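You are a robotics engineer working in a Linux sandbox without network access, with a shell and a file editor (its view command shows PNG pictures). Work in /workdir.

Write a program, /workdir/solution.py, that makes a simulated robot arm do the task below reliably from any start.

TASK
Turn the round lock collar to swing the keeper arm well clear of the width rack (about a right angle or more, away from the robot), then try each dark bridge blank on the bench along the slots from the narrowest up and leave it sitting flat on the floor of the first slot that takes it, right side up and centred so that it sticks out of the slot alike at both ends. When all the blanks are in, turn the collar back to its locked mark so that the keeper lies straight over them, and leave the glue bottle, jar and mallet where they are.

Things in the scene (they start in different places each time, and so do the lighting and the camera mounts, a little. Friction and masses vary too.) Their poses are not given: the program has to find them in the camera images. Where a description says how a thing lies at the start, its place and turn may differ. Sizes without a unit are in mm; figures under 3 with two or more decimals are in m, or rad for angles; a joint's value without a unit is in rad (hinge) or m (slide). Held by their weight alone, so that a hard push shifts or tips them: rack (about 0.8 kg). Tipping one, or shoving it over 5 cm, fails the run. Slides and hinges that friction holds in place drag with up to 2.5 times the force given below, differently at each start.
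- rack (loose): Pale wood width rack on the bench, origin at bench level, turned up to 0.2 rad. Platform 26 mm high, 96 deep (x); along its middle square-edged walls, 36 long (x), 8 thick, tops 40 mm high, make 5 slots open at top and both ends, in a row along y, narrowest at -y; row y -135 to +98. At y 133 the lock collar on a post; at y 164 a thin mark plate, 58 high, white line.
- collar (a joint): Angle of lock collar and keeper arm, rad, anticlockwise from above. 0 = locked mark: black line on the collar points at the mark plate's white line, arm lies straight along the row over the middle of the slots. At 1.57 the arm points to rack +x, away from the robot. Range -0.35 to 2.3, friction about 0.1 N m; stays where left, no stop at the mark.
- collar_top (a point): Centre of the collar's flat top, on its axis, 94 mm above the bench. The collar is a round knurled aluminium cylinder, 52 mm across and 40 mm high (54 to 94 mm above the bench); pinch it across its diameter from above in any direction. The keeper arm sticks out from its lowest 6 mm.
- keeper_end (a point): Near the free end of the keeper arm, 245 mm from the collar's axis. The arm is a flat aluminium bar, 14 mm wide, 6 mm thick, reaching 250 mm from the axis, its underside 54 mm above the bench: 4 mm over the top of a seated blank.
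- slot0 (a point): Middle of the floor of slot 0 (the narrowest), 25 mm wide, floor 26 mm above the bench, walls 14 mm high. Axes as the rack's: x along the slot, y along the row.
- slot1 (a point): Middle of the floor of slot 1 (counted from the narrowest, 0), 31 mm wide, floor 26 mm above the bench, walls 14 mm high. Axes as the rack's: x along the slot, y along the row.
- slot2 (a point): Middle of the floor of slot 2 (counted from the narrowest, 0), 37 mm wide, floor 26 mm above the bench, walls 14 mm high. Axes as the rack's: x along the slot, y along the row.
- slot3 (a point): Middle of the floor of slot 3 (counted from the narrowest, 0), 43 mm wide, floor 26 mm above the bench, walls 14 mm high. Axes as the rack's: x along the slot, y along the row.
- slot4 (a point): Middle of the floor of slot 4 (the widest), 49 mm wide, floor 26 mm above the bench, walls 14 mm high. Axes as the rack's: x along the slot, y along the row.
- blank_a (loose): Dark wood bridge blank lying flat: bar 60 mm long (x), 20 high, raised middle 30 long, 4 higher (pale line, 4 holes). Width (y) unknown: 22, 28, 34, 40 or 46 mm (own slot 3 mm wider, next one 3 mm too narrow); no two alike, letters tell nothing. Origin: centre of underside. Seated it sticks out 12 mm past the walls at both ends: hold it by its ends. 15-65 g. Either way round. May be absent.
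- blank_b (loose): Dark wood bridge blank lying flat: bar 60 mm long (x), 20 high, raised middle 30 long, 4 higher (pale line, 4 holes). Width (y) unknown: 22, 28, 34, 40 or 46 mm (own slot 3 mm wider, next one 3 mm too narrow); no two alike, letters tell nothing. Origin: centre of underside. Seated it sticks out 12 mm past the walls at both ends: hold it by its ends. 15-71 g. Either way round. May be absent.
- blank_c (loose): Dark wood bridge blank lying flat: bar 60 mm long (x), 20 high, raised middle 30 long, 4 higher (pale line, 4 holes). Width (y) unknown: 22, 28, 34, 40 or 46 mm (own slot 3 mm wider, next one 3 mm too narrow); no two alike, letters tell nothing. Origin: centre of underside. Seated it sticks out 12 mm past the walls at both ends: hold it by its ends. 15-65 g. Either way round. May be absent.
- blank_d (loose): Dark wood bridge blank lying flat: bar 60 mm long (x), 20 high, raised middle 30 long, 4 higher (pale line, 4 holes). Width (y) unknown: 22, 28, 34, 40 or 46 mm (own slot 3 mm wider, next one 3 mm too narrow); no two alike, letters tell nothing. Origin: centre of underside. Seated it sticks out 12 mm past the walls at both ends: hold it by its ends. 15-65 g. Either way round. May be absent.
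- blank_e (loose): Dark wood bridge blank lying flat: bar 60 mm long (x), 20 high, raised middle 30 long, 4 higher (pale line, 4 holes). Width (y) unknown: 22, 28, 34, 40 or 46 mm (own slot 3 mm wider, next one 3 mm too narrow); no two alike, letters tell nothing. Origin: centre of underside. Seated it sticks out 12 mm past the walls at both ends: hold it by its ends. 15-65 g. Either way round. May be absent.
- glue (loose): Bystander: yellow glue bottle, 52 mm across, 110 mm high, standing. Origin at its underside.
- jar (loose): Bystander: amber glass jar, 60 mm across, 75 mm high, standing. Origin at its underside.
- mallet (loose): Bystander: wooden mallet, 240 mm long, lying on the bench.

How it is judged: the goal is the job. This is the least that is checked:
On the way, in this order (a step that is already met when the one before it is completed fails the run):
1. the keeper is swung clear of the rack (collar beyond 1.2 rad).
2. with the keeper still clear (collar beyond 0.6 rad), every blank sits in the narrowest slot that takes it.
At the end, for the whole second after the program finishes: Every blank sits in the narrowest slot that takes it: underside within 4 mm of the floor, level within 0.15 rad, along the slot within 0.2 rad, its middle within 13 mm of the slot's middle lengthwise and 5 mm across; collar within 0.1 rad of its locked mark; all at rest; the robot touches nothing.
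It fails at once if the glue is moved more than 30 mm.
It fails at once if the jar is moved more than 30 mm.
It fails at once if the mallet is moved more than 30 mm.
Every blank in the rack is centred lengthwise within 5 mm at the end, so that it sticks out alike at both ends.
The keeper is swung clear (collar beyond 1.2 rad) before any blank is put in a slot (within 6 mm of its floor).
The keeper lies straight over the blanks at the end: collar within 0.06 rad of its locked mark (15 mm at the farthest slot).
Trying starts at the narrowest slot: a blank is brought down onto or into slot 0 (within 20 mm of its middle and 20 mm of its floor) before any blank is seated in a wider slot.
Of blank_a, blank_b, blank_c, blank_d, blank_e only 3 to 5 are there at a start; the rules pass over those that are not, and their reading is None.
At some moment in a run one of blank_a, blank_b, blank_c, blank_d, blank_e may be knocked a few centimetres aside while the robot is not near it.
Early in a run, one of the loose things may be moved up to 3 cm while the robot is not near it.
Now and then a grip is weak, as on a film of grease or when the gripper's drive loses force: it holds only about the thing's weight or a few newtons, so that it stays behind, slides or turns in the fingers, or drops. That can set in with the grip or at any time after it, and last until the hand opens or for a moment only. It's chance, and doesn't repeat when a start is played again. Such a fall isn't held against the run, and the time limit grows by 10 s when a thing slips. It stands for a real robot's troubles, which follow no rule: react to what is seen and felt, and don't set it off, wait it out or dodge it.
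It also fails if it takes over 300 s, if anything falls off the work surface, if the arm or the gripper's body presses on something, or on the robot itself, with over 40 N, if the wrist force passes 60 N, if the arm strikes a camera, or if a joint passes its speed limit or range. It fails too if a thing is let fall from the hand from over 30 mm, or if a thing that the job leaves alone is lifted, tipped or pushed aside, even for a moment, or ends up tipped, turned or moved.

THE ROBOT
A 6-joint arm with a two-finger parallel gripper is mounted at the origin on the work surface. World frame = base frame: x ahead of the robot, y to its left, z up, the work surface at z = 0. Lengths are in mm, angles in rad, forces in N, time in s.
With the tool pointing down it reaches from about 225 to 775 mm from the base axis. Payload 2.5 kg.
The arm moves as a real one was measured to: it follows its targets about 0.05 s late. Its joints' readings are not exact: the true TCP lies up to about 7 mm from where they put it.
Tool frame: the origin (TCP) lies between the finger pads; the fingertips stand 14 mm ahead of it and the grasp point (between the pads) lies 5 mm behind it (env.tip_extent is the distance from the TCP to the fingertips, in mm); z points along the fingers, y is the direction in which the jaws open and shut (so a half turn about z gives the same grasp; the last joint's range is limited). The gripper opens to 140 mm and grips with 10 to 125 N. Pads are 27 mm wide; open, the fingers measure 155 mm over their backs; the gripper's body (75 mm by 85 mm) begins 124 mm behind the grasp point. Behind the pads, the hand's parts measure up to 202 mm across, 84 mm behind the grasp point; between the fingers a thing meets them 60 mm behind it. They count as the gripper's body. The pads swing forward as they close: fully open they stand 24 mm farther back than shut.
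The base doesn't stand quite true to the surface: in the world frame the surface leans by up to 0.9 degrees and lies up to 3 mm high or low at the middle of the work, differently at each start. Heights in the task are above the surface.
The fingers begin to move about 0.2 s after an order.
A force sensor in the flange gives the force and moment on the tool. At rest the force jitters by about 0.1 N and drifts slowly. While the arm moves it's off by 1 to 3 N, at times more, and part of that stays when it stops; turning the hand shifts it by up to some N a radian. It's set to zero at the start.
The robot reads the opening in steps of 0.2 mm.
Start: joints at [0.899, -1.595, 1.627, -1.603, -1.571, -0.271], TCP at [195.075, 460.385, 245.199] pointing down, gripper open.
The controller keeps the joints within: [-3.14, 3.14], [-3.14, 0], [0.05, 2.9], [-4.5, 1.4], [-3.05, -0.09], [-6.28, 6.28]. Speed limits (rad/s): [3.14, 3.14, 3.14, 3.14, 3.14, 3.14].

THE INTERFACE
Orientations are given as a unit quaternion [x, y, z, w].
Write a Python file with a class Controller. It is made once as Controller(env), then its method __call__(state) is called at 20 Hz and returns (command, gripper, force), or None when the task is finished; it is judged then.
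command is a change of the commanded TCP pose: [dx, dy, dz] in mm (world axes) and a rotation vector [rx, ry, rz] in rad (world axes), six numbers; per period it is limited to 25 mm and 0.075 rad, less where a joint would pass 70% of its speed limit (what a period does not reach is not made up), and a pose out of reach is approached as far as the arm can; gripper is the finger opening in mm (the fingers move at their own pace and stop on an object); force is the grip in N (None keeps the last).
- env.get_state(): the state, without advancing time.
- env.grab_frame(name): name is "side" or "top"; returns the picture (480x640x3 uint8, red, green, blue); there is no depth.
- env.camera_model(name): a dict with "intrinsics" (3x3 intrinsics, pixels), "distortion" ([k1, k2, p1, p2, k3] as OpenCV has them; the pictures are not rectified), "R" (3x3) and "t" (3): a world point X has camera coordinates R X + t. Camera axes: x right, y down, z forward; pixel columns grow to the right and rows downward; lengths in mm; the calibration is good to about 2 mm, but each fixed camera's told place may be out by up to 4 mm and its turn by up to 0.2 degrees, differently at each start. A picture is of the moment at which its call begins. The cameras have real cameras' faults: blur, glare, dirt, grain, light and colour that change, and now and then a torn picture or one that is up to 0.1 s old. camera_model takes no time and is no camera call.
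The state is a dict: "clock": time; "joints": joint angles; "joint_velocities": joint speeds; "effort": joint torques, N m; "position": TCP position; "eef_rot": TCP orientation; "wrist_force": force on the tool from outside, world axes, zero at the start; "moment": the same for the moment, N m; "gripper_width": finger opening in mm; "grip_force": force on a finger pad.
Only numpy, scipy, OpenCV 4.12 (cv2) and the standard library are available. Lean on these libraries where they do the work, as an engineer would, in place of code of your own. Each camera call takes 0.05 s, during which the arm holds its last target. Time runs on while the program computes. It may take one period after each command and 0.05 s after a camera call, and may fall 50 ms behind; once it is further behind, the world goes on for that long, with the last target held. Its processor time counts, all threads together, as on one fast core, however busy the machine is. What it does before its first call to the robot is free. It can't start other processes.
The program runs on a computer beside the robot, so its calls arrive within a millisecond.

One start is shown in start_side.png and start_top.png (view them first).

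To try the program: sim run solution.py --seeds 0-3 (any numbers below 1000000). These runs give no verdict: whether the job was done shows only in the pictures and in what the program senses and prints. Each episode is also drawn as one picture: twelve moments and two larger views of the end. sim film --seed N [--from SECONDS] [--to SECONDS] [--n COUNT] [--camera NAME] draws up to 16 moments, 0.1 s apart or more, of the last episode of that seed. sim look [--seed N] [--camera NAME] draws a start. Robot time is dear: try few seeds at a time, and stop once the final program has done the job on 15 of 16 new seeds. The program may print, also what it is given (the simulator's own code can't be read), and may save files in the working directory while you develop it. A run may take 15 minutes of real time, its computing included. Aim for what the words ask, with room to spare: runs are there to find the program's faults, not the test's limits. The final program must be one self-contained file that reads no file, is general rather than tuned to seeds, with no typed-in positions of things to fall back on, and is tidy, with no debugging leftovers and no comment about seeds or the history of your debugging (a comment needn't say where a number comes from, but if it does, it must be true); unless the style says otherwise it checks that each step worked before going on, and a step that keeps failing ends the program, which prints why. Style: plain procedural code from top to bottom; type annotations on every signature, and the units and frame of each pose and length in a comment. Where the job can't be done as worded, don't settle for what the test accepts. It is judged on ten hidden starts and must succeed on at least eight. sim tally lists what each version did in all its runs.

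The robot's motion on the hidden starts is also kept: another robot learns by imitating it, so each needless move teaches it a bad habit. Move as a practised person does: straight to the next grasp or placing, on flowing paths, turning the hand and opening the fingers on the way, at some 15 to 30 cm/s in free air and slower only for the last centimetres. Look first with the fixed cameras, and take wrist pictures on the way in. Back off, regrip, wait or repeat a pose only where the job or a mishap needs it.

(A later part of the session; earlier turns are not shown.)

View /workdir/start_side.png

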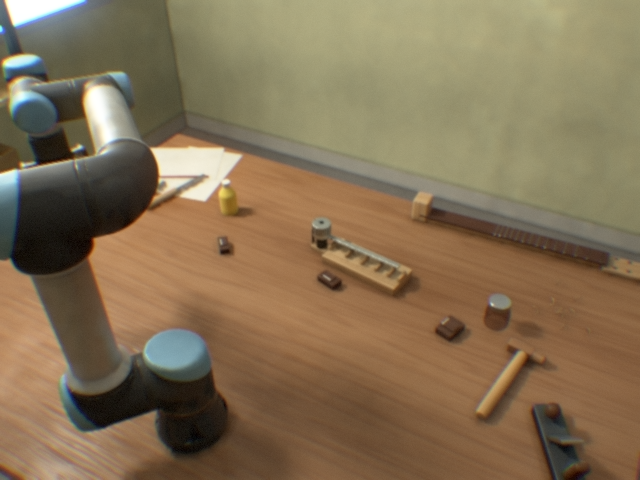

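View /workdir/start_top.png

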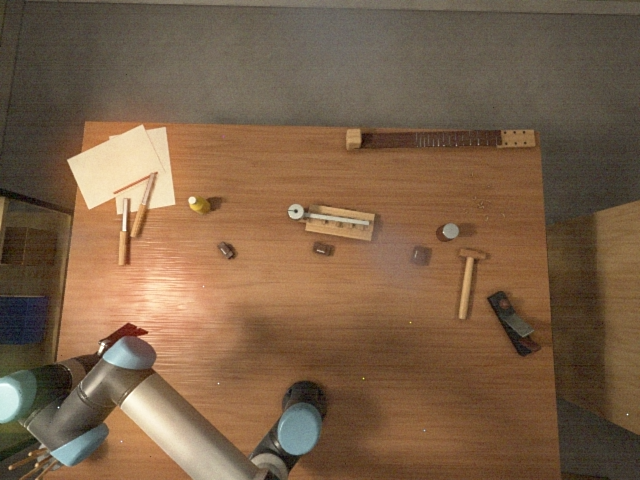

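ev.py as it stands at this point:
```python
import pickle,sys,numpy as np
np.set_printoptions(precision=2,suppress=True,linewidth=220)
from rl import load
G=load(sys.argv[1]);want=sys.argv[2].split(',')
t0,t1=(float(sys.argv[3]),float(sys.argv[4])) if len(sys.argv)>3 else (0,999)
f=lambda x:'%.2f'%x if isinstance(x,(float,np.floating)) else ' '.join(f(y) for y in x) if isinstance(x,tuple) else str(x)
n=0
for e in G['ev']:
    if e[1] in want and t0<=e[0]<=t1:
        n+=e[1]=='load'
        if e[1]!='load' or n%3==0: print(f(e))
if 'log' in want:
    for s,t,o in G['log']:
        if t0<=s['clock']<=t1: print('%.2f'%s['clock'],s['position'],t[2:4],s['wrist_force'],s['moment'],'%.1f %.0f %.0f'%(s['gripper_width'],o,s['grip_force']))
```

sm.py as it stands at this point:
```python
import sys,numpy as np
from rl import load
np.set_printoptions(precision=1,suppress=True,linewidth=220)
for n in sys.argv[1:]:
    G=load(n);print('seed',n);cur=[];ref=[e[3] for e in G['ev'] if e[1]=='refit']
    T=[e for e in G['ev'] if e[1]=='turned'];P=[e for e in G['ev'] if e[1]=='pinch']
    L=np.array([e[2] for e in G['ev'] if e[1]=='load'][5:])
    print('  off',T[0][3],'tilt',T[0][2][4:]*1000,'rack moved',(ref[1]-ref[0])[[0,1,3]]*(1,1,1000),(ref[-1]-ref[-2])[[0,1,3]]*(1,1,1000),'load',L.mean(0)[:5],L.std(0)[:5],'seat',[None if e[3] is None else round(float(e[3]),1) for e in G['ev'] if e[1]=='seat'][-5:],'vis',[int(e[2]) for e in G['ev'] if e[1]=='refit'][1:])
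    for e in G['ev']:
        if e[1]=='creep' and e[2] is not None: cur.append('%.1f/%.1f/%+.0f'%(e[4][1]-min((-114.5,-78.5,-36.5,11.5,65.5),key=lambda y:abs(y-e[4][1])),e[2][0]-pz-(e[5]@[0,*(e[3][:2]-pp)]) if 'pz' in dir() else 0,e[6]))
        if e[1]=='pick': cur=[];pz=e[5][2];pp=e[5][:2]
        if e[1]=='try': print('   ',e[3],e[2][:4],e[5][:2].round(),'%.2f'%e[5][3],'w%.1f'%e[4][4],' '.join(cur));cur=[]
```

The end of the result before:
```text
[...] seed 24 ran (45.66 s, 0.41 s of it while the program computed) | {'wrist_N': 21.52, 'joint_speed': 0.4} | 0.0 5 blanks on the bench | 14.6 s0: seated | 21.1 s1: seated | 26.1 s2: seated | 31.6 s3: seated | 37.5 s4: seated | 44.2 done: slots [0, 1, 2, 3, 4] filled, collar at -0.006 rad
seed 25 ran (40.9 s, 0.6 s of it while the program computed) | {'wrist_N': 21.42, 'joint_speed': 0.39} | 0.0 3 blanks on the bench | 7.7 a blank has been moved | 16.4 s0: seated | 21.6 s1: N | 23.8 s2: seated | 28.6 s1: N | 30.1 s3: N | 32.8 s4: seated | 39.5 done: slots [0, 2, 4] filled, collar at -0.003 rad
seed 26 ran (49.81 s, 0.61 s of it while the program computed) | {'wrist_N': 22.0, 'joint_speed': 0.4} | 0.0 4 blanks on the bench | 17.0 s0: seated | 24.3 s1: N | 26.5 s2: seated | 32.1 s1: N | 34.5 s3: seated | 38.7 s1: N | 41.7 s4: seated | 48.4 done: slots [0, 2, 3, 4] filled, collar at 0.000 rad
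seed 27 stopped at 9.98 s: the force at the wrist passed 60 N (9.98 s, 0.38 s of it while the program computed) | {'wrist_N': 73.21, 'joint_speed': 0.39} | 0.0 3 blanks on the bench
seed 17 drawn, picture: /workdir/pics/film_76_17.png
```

```bash
cd /workdir && export OMP_NUM_THREADS=1 OPENBLAS_NUM_THREADS=1; python3 ev.py 27 fblank,pick,creep,refit,turned,log 8.5 10 | cut -c1-200; python3 ev.py 27 fblank,turned,refit 0 9; python3 ev.py 23 creep,log 29.2 31; python3 ev.py 18 fblank,pick,refit 8 24|cut -c1-150; grep drawn last.log; python3 sm.py 17 18 21 23 24 25 26
```

```bash
cd /workdir && sim film --seed 27 --from 7 --to 10 --n 12 --camera side
```

```text
9.68 fblank there [ 381.72 -262.73    0.      2.64   20.4     0.09   -1.11  -11.78    1.28]
8.53 [545.32 -31.71  92.52] [88.91 -0.29] [ 0.3   0.39 -0.25] [-0.01  0.   -0.  ] 80.0 80 0
8.58 [538.35 -43.22  90.62] [87.02 -0.3 ] [-0.3   0.28 -0.48] [-0.02  0.02  0.01] 80.0 80 0
8.63 [531.38 -54.72  88.72] [85.12 -0.31] [1.82 0.02 0.05] [-0.    0.01  0.  ] 80.0 80 0
8.68 [524.42 -66.22  86.83] [83.23 -0.32] [1.18 0.08 0.43] [ 0.01 -0.01  0.  ] 80.0 80 0
8.73 [517.45 -77.72  84.94] [81.33 -0.33] [-0.22  0.26 -0.06] [ 0. -0.  0.] 80.0 80 0
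8.78 [510.47 -89.22  83.03] [79.44 -0.34] [1.1  0.89 0.18] [-0.01 -0.01  0.01] 80.0 80 0
8.83 [ 503.51 -100.72   81.14] [77.54 -0.35] [ 1.44  0.66 -0.27] [-0.01 -0.01  0.  ] 80.0 80 0
8.88 [ 496.54 -112.21   79.25] [75.65 -0.36] [ 0.83  1.22 -0.33] [-0.01 -0.01 -0.  ] 80.0 80 0
8.93 [ 489.57 -123.72   77.35] [73.75 -0.37] [-0.07  0.48 -0.47] [-0.03  0.01 -0.  ] 80.0 80 0
8.98 [ 482.6  -135.22   75.45] [71.86 -0.38] [-0.9   0.86 -0.41] [-0.01 -0.02 -0.01] 80.0 80 0
9.03 [ 475.63 -146.72   73.56] [69.96 -0.4 ] [ 0.31  0.88 -0.81] [-0.02 -0.02  0.  ] 80.0 80 0
9.08 [ 468.66 -158.22   71.66] [68.07 -0.41] [-0.32  1.21 -0.05] [-0.02 -0.01  0.  ] 80.0 80 0
9.13 [ 461.7  -169.72   69.76] [66.17 -0.42] [-0.73  0.83 -0.6 ] [-0.02  0.01  0.  ] 80.0 80 0
9.18 [ 454.73 -181.22   67.87] [64.28 -0.43] [-0.24  0.26 -0.49] [-0.02 -0.    0.  ] 80.0 80 0
9.23 [ 447.76 -192.73   65.98] [62.38 -0.44] [ 0.25  0.66 -0.61] [-0.01 -0.01  0.  ] 80.0 80 0
9.28 [ 440.78 -204.22   64.07] [60.49 -0.45] [-0.37  0.09 -0.42] [-0.03 -0.01  0.01] 80.0 80 0
9.33 [ 433.82 -215.72   62.19] [58.61 -0.46] [ 0.58  0.66 -0.42] [-0.02 -0.01 -0.  ] 80.0 80 0
9.38 [ 426.87 -227.2    60.3 ] [56.9  -0.47] [-0.52  0.33  0.23] [-0.03 -0.01  0.  ] 80.0 80 0
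9.43 [ 420.09 -238.36   58.45] [55.4  -0.48] [ 0.09 -0.18  0.05] [-0.09  0.03  0.  ] 80.0 80 0
9.48 [ 413.91 -248.64   56.81] [54.09 -0.49] [-0.73 -0.07  0.4 ] [-0.12  0.04 -0.  ] 80.0 80 0
9.53 [ 408.37 -257.64   55.26] [52.98 -0.49] [-0.39 -0.73 -0.45] [-0.11  0.04 -0.  ] 80.0 80 0
9.58 [ 403.6  -265.43   53.94] [52.07 -0.5 ] [-0.47 -0.73 -0.4 ] [-0.11  0.04 -0.  ] 80.0 80 0
9.63 [ 399.61 -272.03   52.86] [51.37 -0.5 ] [-0.71 -0.31 -0.64] [-0.11  0.04  0.  ] 80.0 80 0
9.68 [ 396.34 -277.42   51.97] [45.88 -0.5 ] [-0.56 -0.49 -0.67] [-0.11  0.04 -0.  ] 80.0 80 0
9.78 [ 394.02 -281.71   50.07] [38.7 -0.5] [-0.66 -0.66  2.86] [-0.09  0.    0.  ] 80.0 80 0
9.83 [ 394.27 -281.83   45.27] [31.83 -0.5 ] [-0.67 -0.21  1.09] [-0.03 -0.01 -0.  ] 80.0 80 0
9.88 [ 394.19 -281.56   38.31] [26.16 -0.5 ] [ 0.39 -0.68  0.08] [-0.03  0.    0.  ] 80.0 80 0
9.93 [ 394.04 -281.28   31.43] [21.67 -0.5 ] [-0.74 -0.04 -0.29] [-0.02  0.03 -0.  ] 80.0 80 0
0.00 refit True [651.51  73.44   0.    -0.07]
7.08 turned [672.57 178.38  86.34  -0.07   0.01  -0.02] [ 10.11 -14.78] [651.51  73.44   0.    -0.07]
7.08 fblank there [473.53 -26.51   0.     2.82  31.1    0.23  -1.1   -8.31   1.15]
7.08 fblank there [ 381.72 -262.73    0.      2.64   20.4     0.09   -1.11  -11.78    1.28]
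7.08 fblank there [441.81 173.51   0.     4.7   29.73   0.27  -0.93  -6.47   2.1 ]
30.62 creep 68.66 [-0.03 -0.95  1.2  -0.33  0.01 -0.01] False [658.42 -12.22  66.68  -0.16   0.     0.  ] [ 0.64 11.49] [ 4.39  0.01 -0.01] 1.66
29.23 [ 544.82 -168.63   88.41] [92.97  0.02] [-1.67  2.06  0.82] [-0.02 -0.07 -0.07] 57.7 44 41
29.27 [ 551.84 -159.21   91.76] [93.12  0.01] [-2.28  2.45  1.23] [-0.1  -0.01 -0.07] 57.7 44 41
29.32 [ 559.18 -149.16   93.2 ] [93.05 -0.  ] [-2.12  1.97  0.17] [-0.12  0.03 -0.04] 57.7 44 41
29.38 [ 567.   -138.24   93.37] [92.98 -0.02] [-2.48  1.61 -0.42] [-0.06 -0.01 -0.06] 57.7 44 41
29.43 [ 574.95 -127.11   93.19] [92.91 -0.03] [-0.96  2.   -0.17] [-0.04 -0.02 -0.06] 57.7 44 41
29.48 [ 582.97 -116.01   93.02] [92.83 -0.05] [-1.58  2.03 -0.95] [-0.04 -0.02 -0.06] 57.7 44 41
29.52 [ 590.99 -104.94   92.91] [92.76 -0.06] [-1.51  1.92 -0.56] [-0.03 -0.01 -0.04] 57.7 44 41
29.57 [599.02 -93.89  92.82] [92.69 -0.08] [-1.    1.24 -0.26] [-0.03 -0.01 -0.04] 57.7 44 41
29.62 [607.06 -82.84  92.75] [92.61 -0.09] [-0.68  0.97 -1.18] [-0.03 -0.04 -0.04] 57.7 44 41
29.68 [615.1  -71.8   92.66] [92.54 -0.11] [-0.86  1.76 -0.6 ] [-0.04 -0.01 -0.05] 57.7 44 41
29.73 [623.02 -60.88  92.59] [92.48 -0.12] [-0.15  1.7  -0.57] [ 0.01 -0.05 -0.04] 57.7 44 41
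29.77 [630.5  -50.57  92.52] [92.41 -0.13] [-1.16  1.88 -0.67] [ 0.05 -0.09 -0.05] 57.7 44 41
29.82 [637.18 -41.33  92.43] [92.18 -0.14] [-0.42  2.25 -1.16] [ 0.06 -0.09 -0.04] 57.7 44 41
29.88 [642.98 -33.32  92.3 ] [91.4  -0.15] [-1.28  1.07 -0.53] [ 0.07 -0.08 -0.03] 57.7 44 41
29.93 [647.94 -26.53  91.99] [89.46 -0.15] [-1.05  1.42  0.23] [ 0.07 -0.09 -0.04] 57.7 44 41
29.98 [652.03 -21.01  91.08] [86.12 -0.15] [-0.04  1.21  0.45] [ 0.08 -0.11 -0.03] 57.7 44 41
30.02 [655.06 -16.92  89.06] [81.02 -0.16] [-0.23  1.66  0.85] [ 0.1  -0.1  -0.02] 57.7 44 41
30.07 [657.02 -14.3   85.55] [76.66 -0.16] [0.19 2.25 0.38] [ 0.07 -0.1  -0.04] 57.7 44 41
30.12 [657.92 -12.85  80.8 ] [73.76 -0.16] [-0.63  1.49 -0.78] [ 0.05 -0.05 -0.03] 57.7 44 41
30.18 [658.13 -12.29  76.38] [72.28 -0.16] [-0.68  1.63 -1.02] [ 0.   -0.02 -0.04] 57.7 44 41
30.23 [658.2  -12.13  73.46] [71.58 -0.16] [-0.78  1.31 -1.07] [-0.02 -0.03 -0.04] 57.7 44 41
30.27 [658.21 -12.12  71.92] [70.88 -0.16] [-0.2   1.62 -0.89] [-0.01 -0.01 -0.04] 57.7 44 41
30.32 [658.28 -12.15  71.21] [70.18 -0.16] [-0.51  1.43 -0.35] [-0.03 -0.02 -0.05] 57.7 44 41
30.38 [658.37 -12.18  70.65] [69.48 -0.16] [-0.5   1.59 -0.18] [-0.03 -0.02 -0.04] 57.7 44 41
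30.43 [658.39 -12.21  70.02] [68.78 -0.16] [-0.71  1.31  0.07] [-0.02 -0.02 -0.03] 57.7 44 41
30.48 [658.4  -12.21  69.34] [68.08 -0.16] [-0.46  1.46 -0.  ] [-0.03 -0.01 -0.04] 57.7 44 41
30.52 [658.4  -12.22  68.66] [67.38 -0.16] [-0.72  1.2   2.07] [-0.04  0.09 -0.03] 57.7 44 41
30.57 [658.52 -12.28  68.17] [66.68 -0.16] [-0.28  0.26  0.48] [-0.54 -0.16 -0.06] 57.7 44 41
30.62 [658.46 -12.41  67.4 ] [68.47 -0.16] [-0.59  0.05  0.27] [-0.49  0.04 -0.06] 57.7 44 41
30.68 [658.27 -12.41  67.08] [72.36 -0.16] [-0.42  0.07 -1.91] [-0.45 -0.09 -0.06] 57.7 44 41
30.73 [658.03 -12.42  68.7 ] [78.37 -0.16] [-0.75  0.7  -1.87] [-0.23  0.03 -0.04] 57.7 44 41
30.77 [657.89 -12.43  72.7 ] [84.31 -0.16] [-0.43  1.71 -2.01] [ 0.   -0.03 -0.03] 57.7 44 41
30.82 [657.67 -12.87  78.53] [88.28 -0.15] [-1.07  1.92 -0.93] [ 0.03 -0.08 -0.04] 57.7 44 41
30.88 [657.03 -14.14  84.38] [90.76 -0.15] [-0.38  2.26 -0.05] [ 0.05 -0.11 -0.05] 57.7 44 41
30.93 [655.49 -16.49  88.57] [92.01 -0.14] [0.09 2.3  0.42] [ 0.09 -0.11 -0.05] 57.7 44 41
30.98 [652.67 -20.29  90.98] [92.38 -0.13] [0.69 2.33 0.39] [ 0.13 -0.14 -0.04] 57.7 44 41
8.09 fblank there [478.92 -25.88   0.     2.03  18.65  -0.75  -1.05   1.45   5.79]
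8.09 fblank there [ 538.58 -219.48    0.      1.2    38.31   -0.58   -1.17    1.75    4.4 ]
8.09 fblank there [505.67 192.56   0.     1.2   43.98  -0.7   -0.94   2.64   6.75]
8.09 fblank there [393.27 249.69   0.     4.84  30.46  -0.75  -0.88  -1.65   4.89]
8.09 fblank there [ 564.5  -133.45    0.      0.08   29.3    -0.53   -1.31    2.65    5.39]
9.94 fblank lost [478.92 -25.88   0.     2.03  18.65  -0.75  -1.05   1.45   5.79]
10.47 pick False [478.92 -25.88   0.     2.03  18.65  -0.75  -1.05   1.45   5.79] [1. 0. 0. 0. 0.] [480.7  -32.63  51.93  -1.13  -0.     0.  ]
13.03 refit True [630.17  64.49   0.    -0.17]
13.03 refit True [630.17  64.49   0.    -0.17]
13.03 refit True [630.17  64.49   0.    -0.17]
13.03 refit True [630.15  64.49   0.    -0.17]
13.03 fblank there [456.31 -52.87   0.     2.07  18.56  -0.73  -1.12   0.78   5.31]
13.03 fblank there [ 538.52 -219.52    0.      1.2    38.26   -0.58   -1.16    1.74    4.39]
13.03 fblank there [505.61 192.47   0.     1.2   43.93  -0.7   -0.94   2.72   6.83]
13.03 fblank there [393.29 249.73   0.     4.84  30.39  -0.75  -0.88  -1.5    4.92]
13.03 fblank there [ 564.39 -133.56    0.      0.09   29.49   -0.55   -1.3     2.99    5.63]
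18.95 fblank there [456.31 -52.87   0.     2.07  18.56  -0.73  -1.12   0.78   5.31]
20.50 refit True [630.12  64.52   0.    -0.17]
20.75 pick True [456.31 -52.87   0.     2.07  18.56  -0.73  -1.12   0.78   5.31] [1. 0. 0. 0. 0.] [460.08 -57.01  23.38  -1.07   0.     0.  ]
seed 17 drawn, picture: /workdir/pics/film_76_17.png
seed 18 drawn, picture: /workdir/pics/film_76_18.png
seed 21 drawn, picture: /workdir/pics/film_76_21.png
seed 23 drawn, picture: /workdir/pics/film_76_23.png
seed 24 drawn, picture: /workdir/pics/film_76_24.png
seed 25 drawn, picture: /workdir/pics/film_76_25.png
seed 26 drawn, picture: /workdir/pics/film_76_26.png
seed 27 drawn, picture: /workdir/pics/film_76_27.png
seed 17
  off [ 4.4 -4.6] tilt [ 17.6 -19.7] rack moved [-0.1  0.6 -2. ] [-0.1  0.3  0.5] load [-0.2 -0.2 18.6 -0.3 -0. ] [1.8 1.1 2.9 0.4 0.6] seat [0.2, -1.4, 2.0, 0.4, -0.2] vis [1, 1, 1, 1, 1, 1, 1, 1, 1, 1]
    0 seat [ 447. -100.] 0.08 w19.7 0.0/27.0/+2
    1 too  [ 514. -326.] 0.52 w34.2 0.0/41.4/+16
    2 seat [ 514. -326.] 0.52 w34.2 0.0/27.5/+11
    1 too  [514. 298.] 1.46 w37.8 0.0/38.4/+17
    3 seat [514. 298.] 1.46 w37.8 0.0/24.8/+14
    1 too  [549. 117.] -0.66 w43.8 0.0/39.9/-12
    4 seat [549. 117.] -0.66 w43.8 0.0/26.2/-7
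    0 seat [ 446. -102.] 0.17 w19.9 0.0/26.4/+6
seed 18
  off [-0.5 -1.5] tilt [  4.7 -31.2] rack moved [-0.1  0.8 -6. ] [-0.   0.1 -0.6] load [-0.3  0.1 18.8 -0.5 -0.3] [1.8 0.9 2.7 0.6 0.7] seat [-1.3, -0.3, 0.3, 0.1, -0.1] vis [1, 1, 1, 1, 1, 1, 1, 1, 1, 1]
    0 seat [460. -57.] -1.07 w18.6 0.0/28.6/-4
    1 seat [ 567. -139.] 0.09 w29.5 0.0/28.9/-2
    2 seat [397. 248.] -1.44 w30.4 0.0/27.5/-4
    3 seat [ 541. -225.] 1.20 w38.3 0.0/27.4/+17
    4 seat [510. 190.] 1.20 w43.9 0.0/26.9/+22
seed 21
  off [-3.  -3.7] tilt [18.8  6.7] rack moved [-0.2  0.4 -2.6] [-0.1  0.5  2.2] load [-0.3  0.1 19.  -0.7  0.2] [1.4 0.9 2.5 0.7 0.5] seat [0.3, -0.2, 0.1, 0.1, -0.3] vis [1, 1, 1, 1]
    0 seat [425. -37.] 0.24 w20.0 0.0/25.2/-0
    1 seat [402. 253.] -1.01 w25.7 0.0/25.3/+4
    2 seat [ 543. -169.] 0.84 w33.3 0.0/25.7/-0
seed 23
  off [-0.9  3.4] tilt [ 2.1 -6.5] rack moved [ 0.  -0.2 -0.9] [-0.   0.2  1.8] load [-0.3  0.1 18.7 -0.7 -0.3] [2.2 1.  2.8 0.6 0.7] seat [-0.3, 0.2, 1.6, -1.0, -1.9] vis [1, 1, 1, 1, 1, 1, 1, 1]
    0 seat [535. 361.] 0.07 w19.4 -0.0/26.3/+67
    1 seat [ 530. -104.] 1.14 w27.3 -0.0/27.8/+3
    2 seat [503.  46.] 0.67 w31.0 -0.0/27.0/+6
    3 slip [ 518. -205.] 0.10 w36.4 -0.0/41.4/+2
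    3 seat [ 490. -248.] 0.09 w36.7 -0.0/27.5/+12
    4 seat [ 404. -154.] 0.75 w44.8 -0.0/27.4/+17
seed 24
  off [ 3.6 -7.1] tilt [ 12.4 -28.3] rack moved [ 0.2 -0.3 -0. ] [-0.1  0.3  0. ] load [-0.3 -0.4 18.8 -0.3 -0.2] [2.1 1.2 2.5 0.6 0.8] seat [0.5, 0.6, -2.4, 0.5, -0.4] vis [1, 1, 1, 1, 1, 1]
    0 seat [502. 215.] -1.20 w20.6 0.1/26.3/+13
    1 seat [ 539. -344.] 1.29 w27.6 0.1/29.5/+4
    2 seat [547. -88.] 0.68 w31.9 0.1/27.4/+14
    3 seat [490.  85.] -0.15 w39.0 0.1/40.7/+22 -2.1/27.0/-10
    4 seat [458. -35.] -0.70 w44.6 0.1/27.4/-13
seed 25
  off [ 4.1 -0. ] tilt [30.3  8.7] rack moved [-0.1 -0.   0.6] [-0.1 -0.   0.1] load [-0.1 -0.3 19.  -0.5  0.1] [1.4 1.2 2.4 0.6 0.5] seat [-0.5, 0.1, -0.6, -0.6, 0.2] vis [1, 1, 1, 1]
    0 seat [481. 272.] 0.20 w16.1 0.0/38.9/-14 2.2/24.8/-11
    1 too  [453. -58.] -1.31 w32.1 0.0/40.0/-8
    2 seat [453. -58.] -1.31 w32.1 0.0/26.0/-8
    1 too  [ 412. -236.] 0.46 w44.3 0.0/39.3/-0
    3 too  [ 412. -236.] 0.46 w44.3 0.0/39.3/+6
    4 seat [ 412. -236.] 0.46 w44.3 0.0/25.3/+2
seed 26
  off [4.8 0.2] tilt [28.7  1.2] rack moved [-0.3 -0.3  0.9] [0.  0.3 2.6] load [-0.2 -0.3 18.7 -0.5 -0.3] [1.7 1.4 2.9 0.5 0.6] seat [None, -1.9, -0.6, -0.2, 0.0] vis [1, 1, 1, 1, 1]
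    0 seat [380. 272.] -0.85 w19.5 0.0/27.1/-9
    1 too  [451. 398.] -0.02 w32.1 0.0/40.1/+0
    2 seat [451. 398.] -0.02 w32.1 0.0/26.1/-11
    1 too  [564. 113.] 0.66 w38.0 0.0/40.5/+0
    3 seat [564. 113.] 0.66 w38.0 0.0/26.3/-2
    1 too  [ 576. -126.] -0.15 w45.7 0.0/40.4/-7
    4 seat [ 576. -126.] -0.15 w45.7 0.0/26.1/-4
```

```text
picture: /workdir/pics/part_1_27.png
```

View /workdir/pics/film_76_27.png

```bash
cd /workdir && export OMP_NUM_THREADS=1 OPENBLAS_NUM_THREADS=1; python3 ev.py 27 pinch,frack,keeper,turned,in; python3 ev.py 27 log 2.8 7.2 | awk 'NR%2'
```

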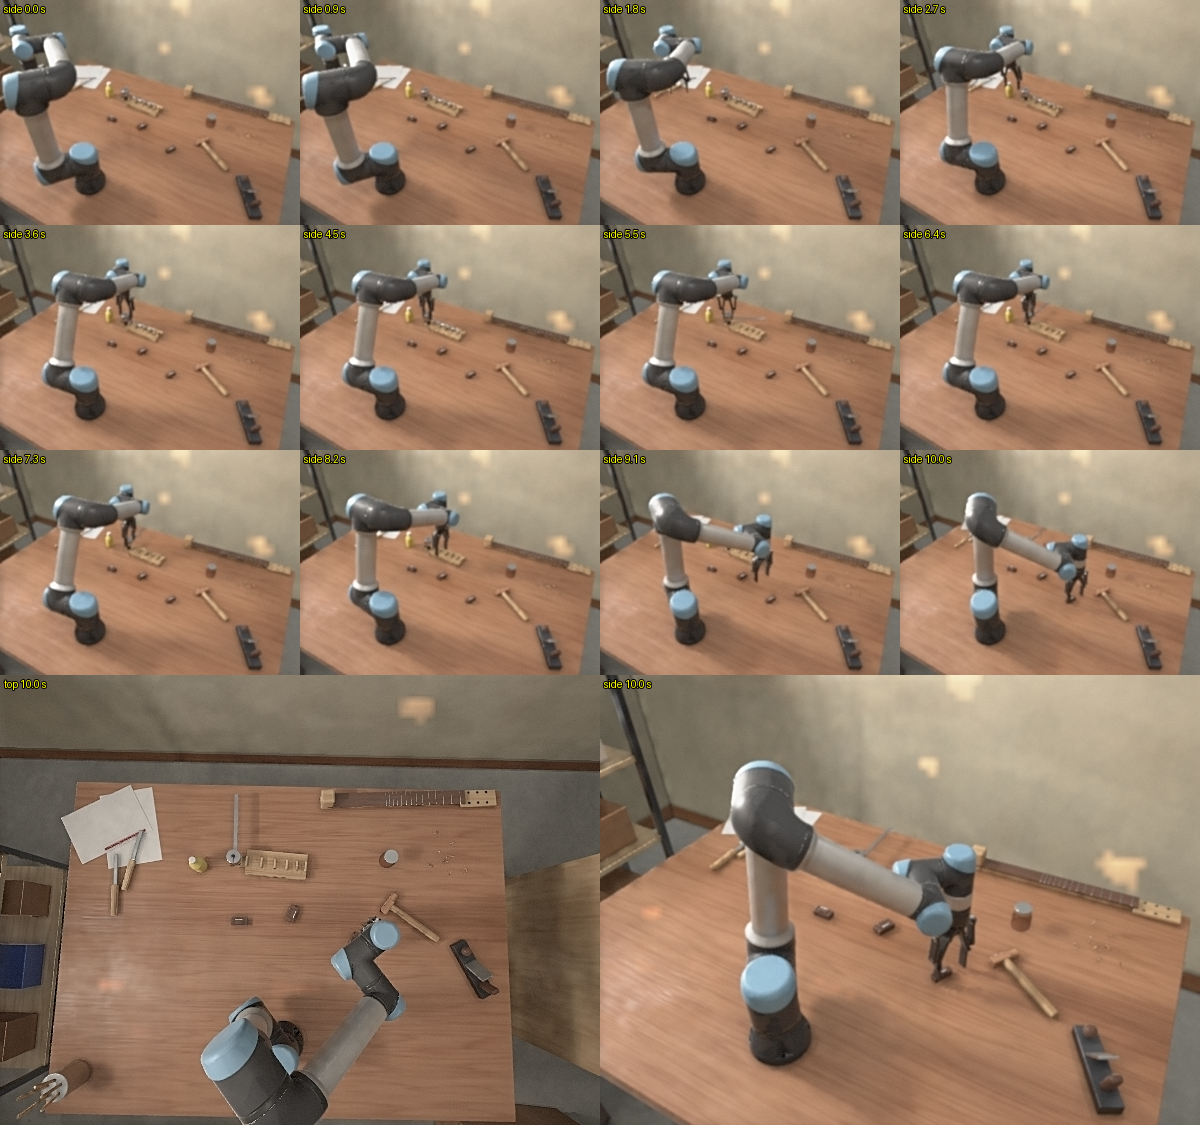

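```text
0.00 keeper top 1.60 0.03
0.00 keeper top -0.11 0.30
0.00 keeper top -0.05 0.02
0.00 keeper top -0.00 0.12
0.00 keeper top 0.60 0.01
0.00 keeper top 0.01 0.01
0.00 keeper top -0.00 0.01
0.00 keeper top -0.09 0.30
0.00 in turn_collar
0.00 in travel
3.18 in follow_rack
3.18 frack False 0
3.63 in pinch_collar
4.43 pinch [-3.38 -1.64  0.45 -0.07  0.1  -0.02] [662.62 192.15  88.72  -1.75   0.     0.  ] [660.35 206.15]
7.08 turned [672.57 178.38  86.34  -0.07   0.01  -0.02] [ 10.11 -14.78] [651.51  73.44   0.    -0.07]
7.08 keeper side 1.53 0.18
7.08 in pick_up
7.08 in travel
2.83 [608.28 235.78 148.41] [143.71  -1.64] [-3.59 -1.04 -0.6 ] [-0.07  0.08 -0.01] 86.0 86 0
2.93 [629.17 224.39 143.47] [138.77  -1.69] [-2.71 -2.03 -0.6 ] [-0.11  0.03 -0.01] 86.0 86 0
3.03 [646.86 214.74 138.24] [130.56  -1.73] [-2.14 -3.06  0.31] [-0.14 -0.01 -0.02] 86.0 86 0
3.13 [658.59 208.28 130.08] [122.72  -1.75] [-2.04 -2.45  0.21] [-0.14  0.   -0.02] 86.0 86 0
3.28 [665.08 204.65 121.01] [110.15  -1.75] [-3.33 -1.82  2.42] [-0.09  0.07 -0.02] 86.0 86 0
3.38 [665.18 204.92 109.85] [98.25 -1.75] [-2.95 -1.45 -0.14] [-0.07  0.1  -0.02] 86.0 86 0
3.48 [664.76 204.92  97.71] [91.12 -1.75] [-3.41 -1.8  -0.1 ] [-0.08  0.1  -0.02] 86.0 86 0
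3.58 [664.71 204.93  90.76] [88.72 -1.75] [-3.25 -1.81 -0.91] [-0.08  0.11 -0.01] 86.0 86 0
3.68 [664.76 204.93  88.53] [88.72 -1.75] [-3.46 -1.75 -0.13] [-0.07  0.11 -0.02] 86.0 82 0
3.78 [664.89 204.95  88.63] [88.72 -1.75] [-3.37 -1.58  0.63] [-0.07  0.1  -0.02] 86.0 78 0
3.88 [664.91 204.95  88.72] [88.72 -1.75] [-3.19 -1.51  0.36] [-0.07  0.1  -0.01] 84.0 74 0
3.98 [664.92 204.95  88.73] [88.72 -1.75] [-3.47 -1.66  0.45] [-0.06  0.1  -0.02] 80.0 70 0
4.08 [664.64 203.12  88.83] [88.72 -1.75] [-3.31  1.54  0.56] [ 0.35  0.02 -0.02] 76.0 70 0
4.18 [662.76 193.    88.66] [88.72 -1.75] [-3.47 -4.54  0.07] [-0.51  0.15 -0.01] 72.0 40 0
4.28 [662.65 191.88  88.78] [88.72 -1.75] [-3.71 -1.66  0.22] [-0.07  0.11 -0.03] 70.1 40 0
4.38 [662.64 192.09  88.76] [88.72 -1.75] [-3.47 -1.15  0.11] [-0.06  0.1  -0.02] 60.1 40 0
4.48 [662.75 192.11  89.27] [88.23 -1.75] [-3.85 -2.08  5.97] [-0.12  0.3  -0.13] 48.6 40 70
4.58 [662.74 192.06  89.12] [87.61 -1.75] [-5.68 -1.   12.61] [-0.28  0.91 -0.13] 48.6 40 71
4.68 [662.72 192.06  89.06] [87.29 -1.74] [-6.01 -1.42 15.59] [-0.6   1.07 -0.2 ] 48.6 40 71
4.78 [662.66 191.95  89.01] [87.04 -1.7 ] [-5.47 -2.68 16.97] [-1.08  0.89 -0.22] 48.6 40 71
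4.88 [662.59 191.62  88.98] [86.91 -1.65] [-5.43 -4.14 19.05] [-1.74  0.88 -0.23] 48.6 40 71
4.98 [662.52 191.08  88.97] [86.81 -1.58] [-4.88 -6.2  19.  ] [-2.46  0.69 -0.26] 48.6 40 71
5.08 [662.47 190.33  88.95] [86.73 -1.5 ] [-4.58 -7.89 19.33] [-3.11  0.53 -0.28] 48.6 40 71
5.18 [662.49 189.32  88.94] [86.66 -1.4 ] [-3.24 -9.31 19.61] [-3.67  0.08 -0.29] 48.6 40 71
5.28 [662.62 188.2   88.94] [86.54 -1.29] [-0.83 -8.73 18.3 ] [-3.86 -0.57 -0.3 ] 48.6 40 71
5.38 [662.9  186.96  88.92] [86.45 -1.18] [-0.36 -9.13 19.17] [-3.91 -0.93 -0.3 ] 48.6 40 71
5.48 [663.36 185.63  88.9 ] [86.31 -1.06] [ 0.4  -7.4  17.82] [-3.56 -1.46 -0.3 ] 48.6 40 71
5.58 [664.01 184.29  88.88] [86.18 -0.94] [ 1.35 -6.11 18.16] [-3.05 -1.9  -0.28] 48.6 40 71
5.68 [664.85 183.01  88.85] [86.05 -0.82] [ 2.13 -4.06 18.44] [-2.38 -2.04 -0.26] 48.6 40 71
5.78 [665.96 181.85  88.87] [86.02 -0.69] [ 0.47 -2.48 19.89] [-1.75 -1.73 -0.24] 48.6 40 71
5.88 [667.14 180.83  88.9 ] [86.03 -0.58] [ 0.37 -1.19 20.76] [-1.11 -1.6  -0.22] 48.6 40 71
5.98 [668.39 180.01  88.92] [86.06 -0.47] [-0.24  0.85 20.69] [-0.49 -1.4  -0.21] 48.6 40 71
6.08 [669.69 179.43  88.95] [86.11 -0.36] [-0.94  1.64 21.17] [-0.11 -1.04 -0.2 ] 48.6 40 71
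6.18 [670.9  179.02  88.97] [86.16 -0.27] [-1.35  1.07 20.64] [ 0.08 -0.77 -0.17] 48.6 40 71
6.28 [672.   178.73  88.98] [86.25 -0.2 ] [-2.19  2.08 21.64] [ 0.21 -0.5  -0.17] 48.6 40 71
6.38 [672.91 178.58  89.01] [86.31 -0.14] [-2.25  1.64 20.72] [ 0.12 -0.39 -0.16] 48.6 40 71
6.48 [673.6  178.51  89.  ] [86.34 -0.09] [-2.09  1.25 20.73] [ 0.06 -0.28 -0.16] 48.6 40 71
6.58 [674.03 178.47  88.98] [86.35 -0.07] [-2.27  1.29 20.3 ] [-0.01 -0.25 -0.15] 48.6 40 71
6.68 [674.2  178.43  88.97] [86.34 -0.07] [-2.16  0.99 19.99] [-0.13 -0.26 -0.14] 48.6 40 71
6.78 [674.13 178.41  88.93] [86.34 -0.07] [-1.9   0.84 19.92] [-0.2  -0.26 -0.15] 48.6 80 71
6.88 [674.08 178.4   88.92] [86.34 -0.07] [-1.73  0.99 19.6 ] [-0.19 -0.32 -0.14] 48.6 80 71
6.98 [674.09 178.41  88.92] [86.34 -0.07] [-1.93  1.01 19.76] [-0.21 -0.27 -0.16] 48.6 80 71
7.08 [672.63 178.36  86.7 ] [87.44 -0.07] [0.01 1.   0.03] [ 0.02  0.04 -0.  ] 70.9 80 0
```

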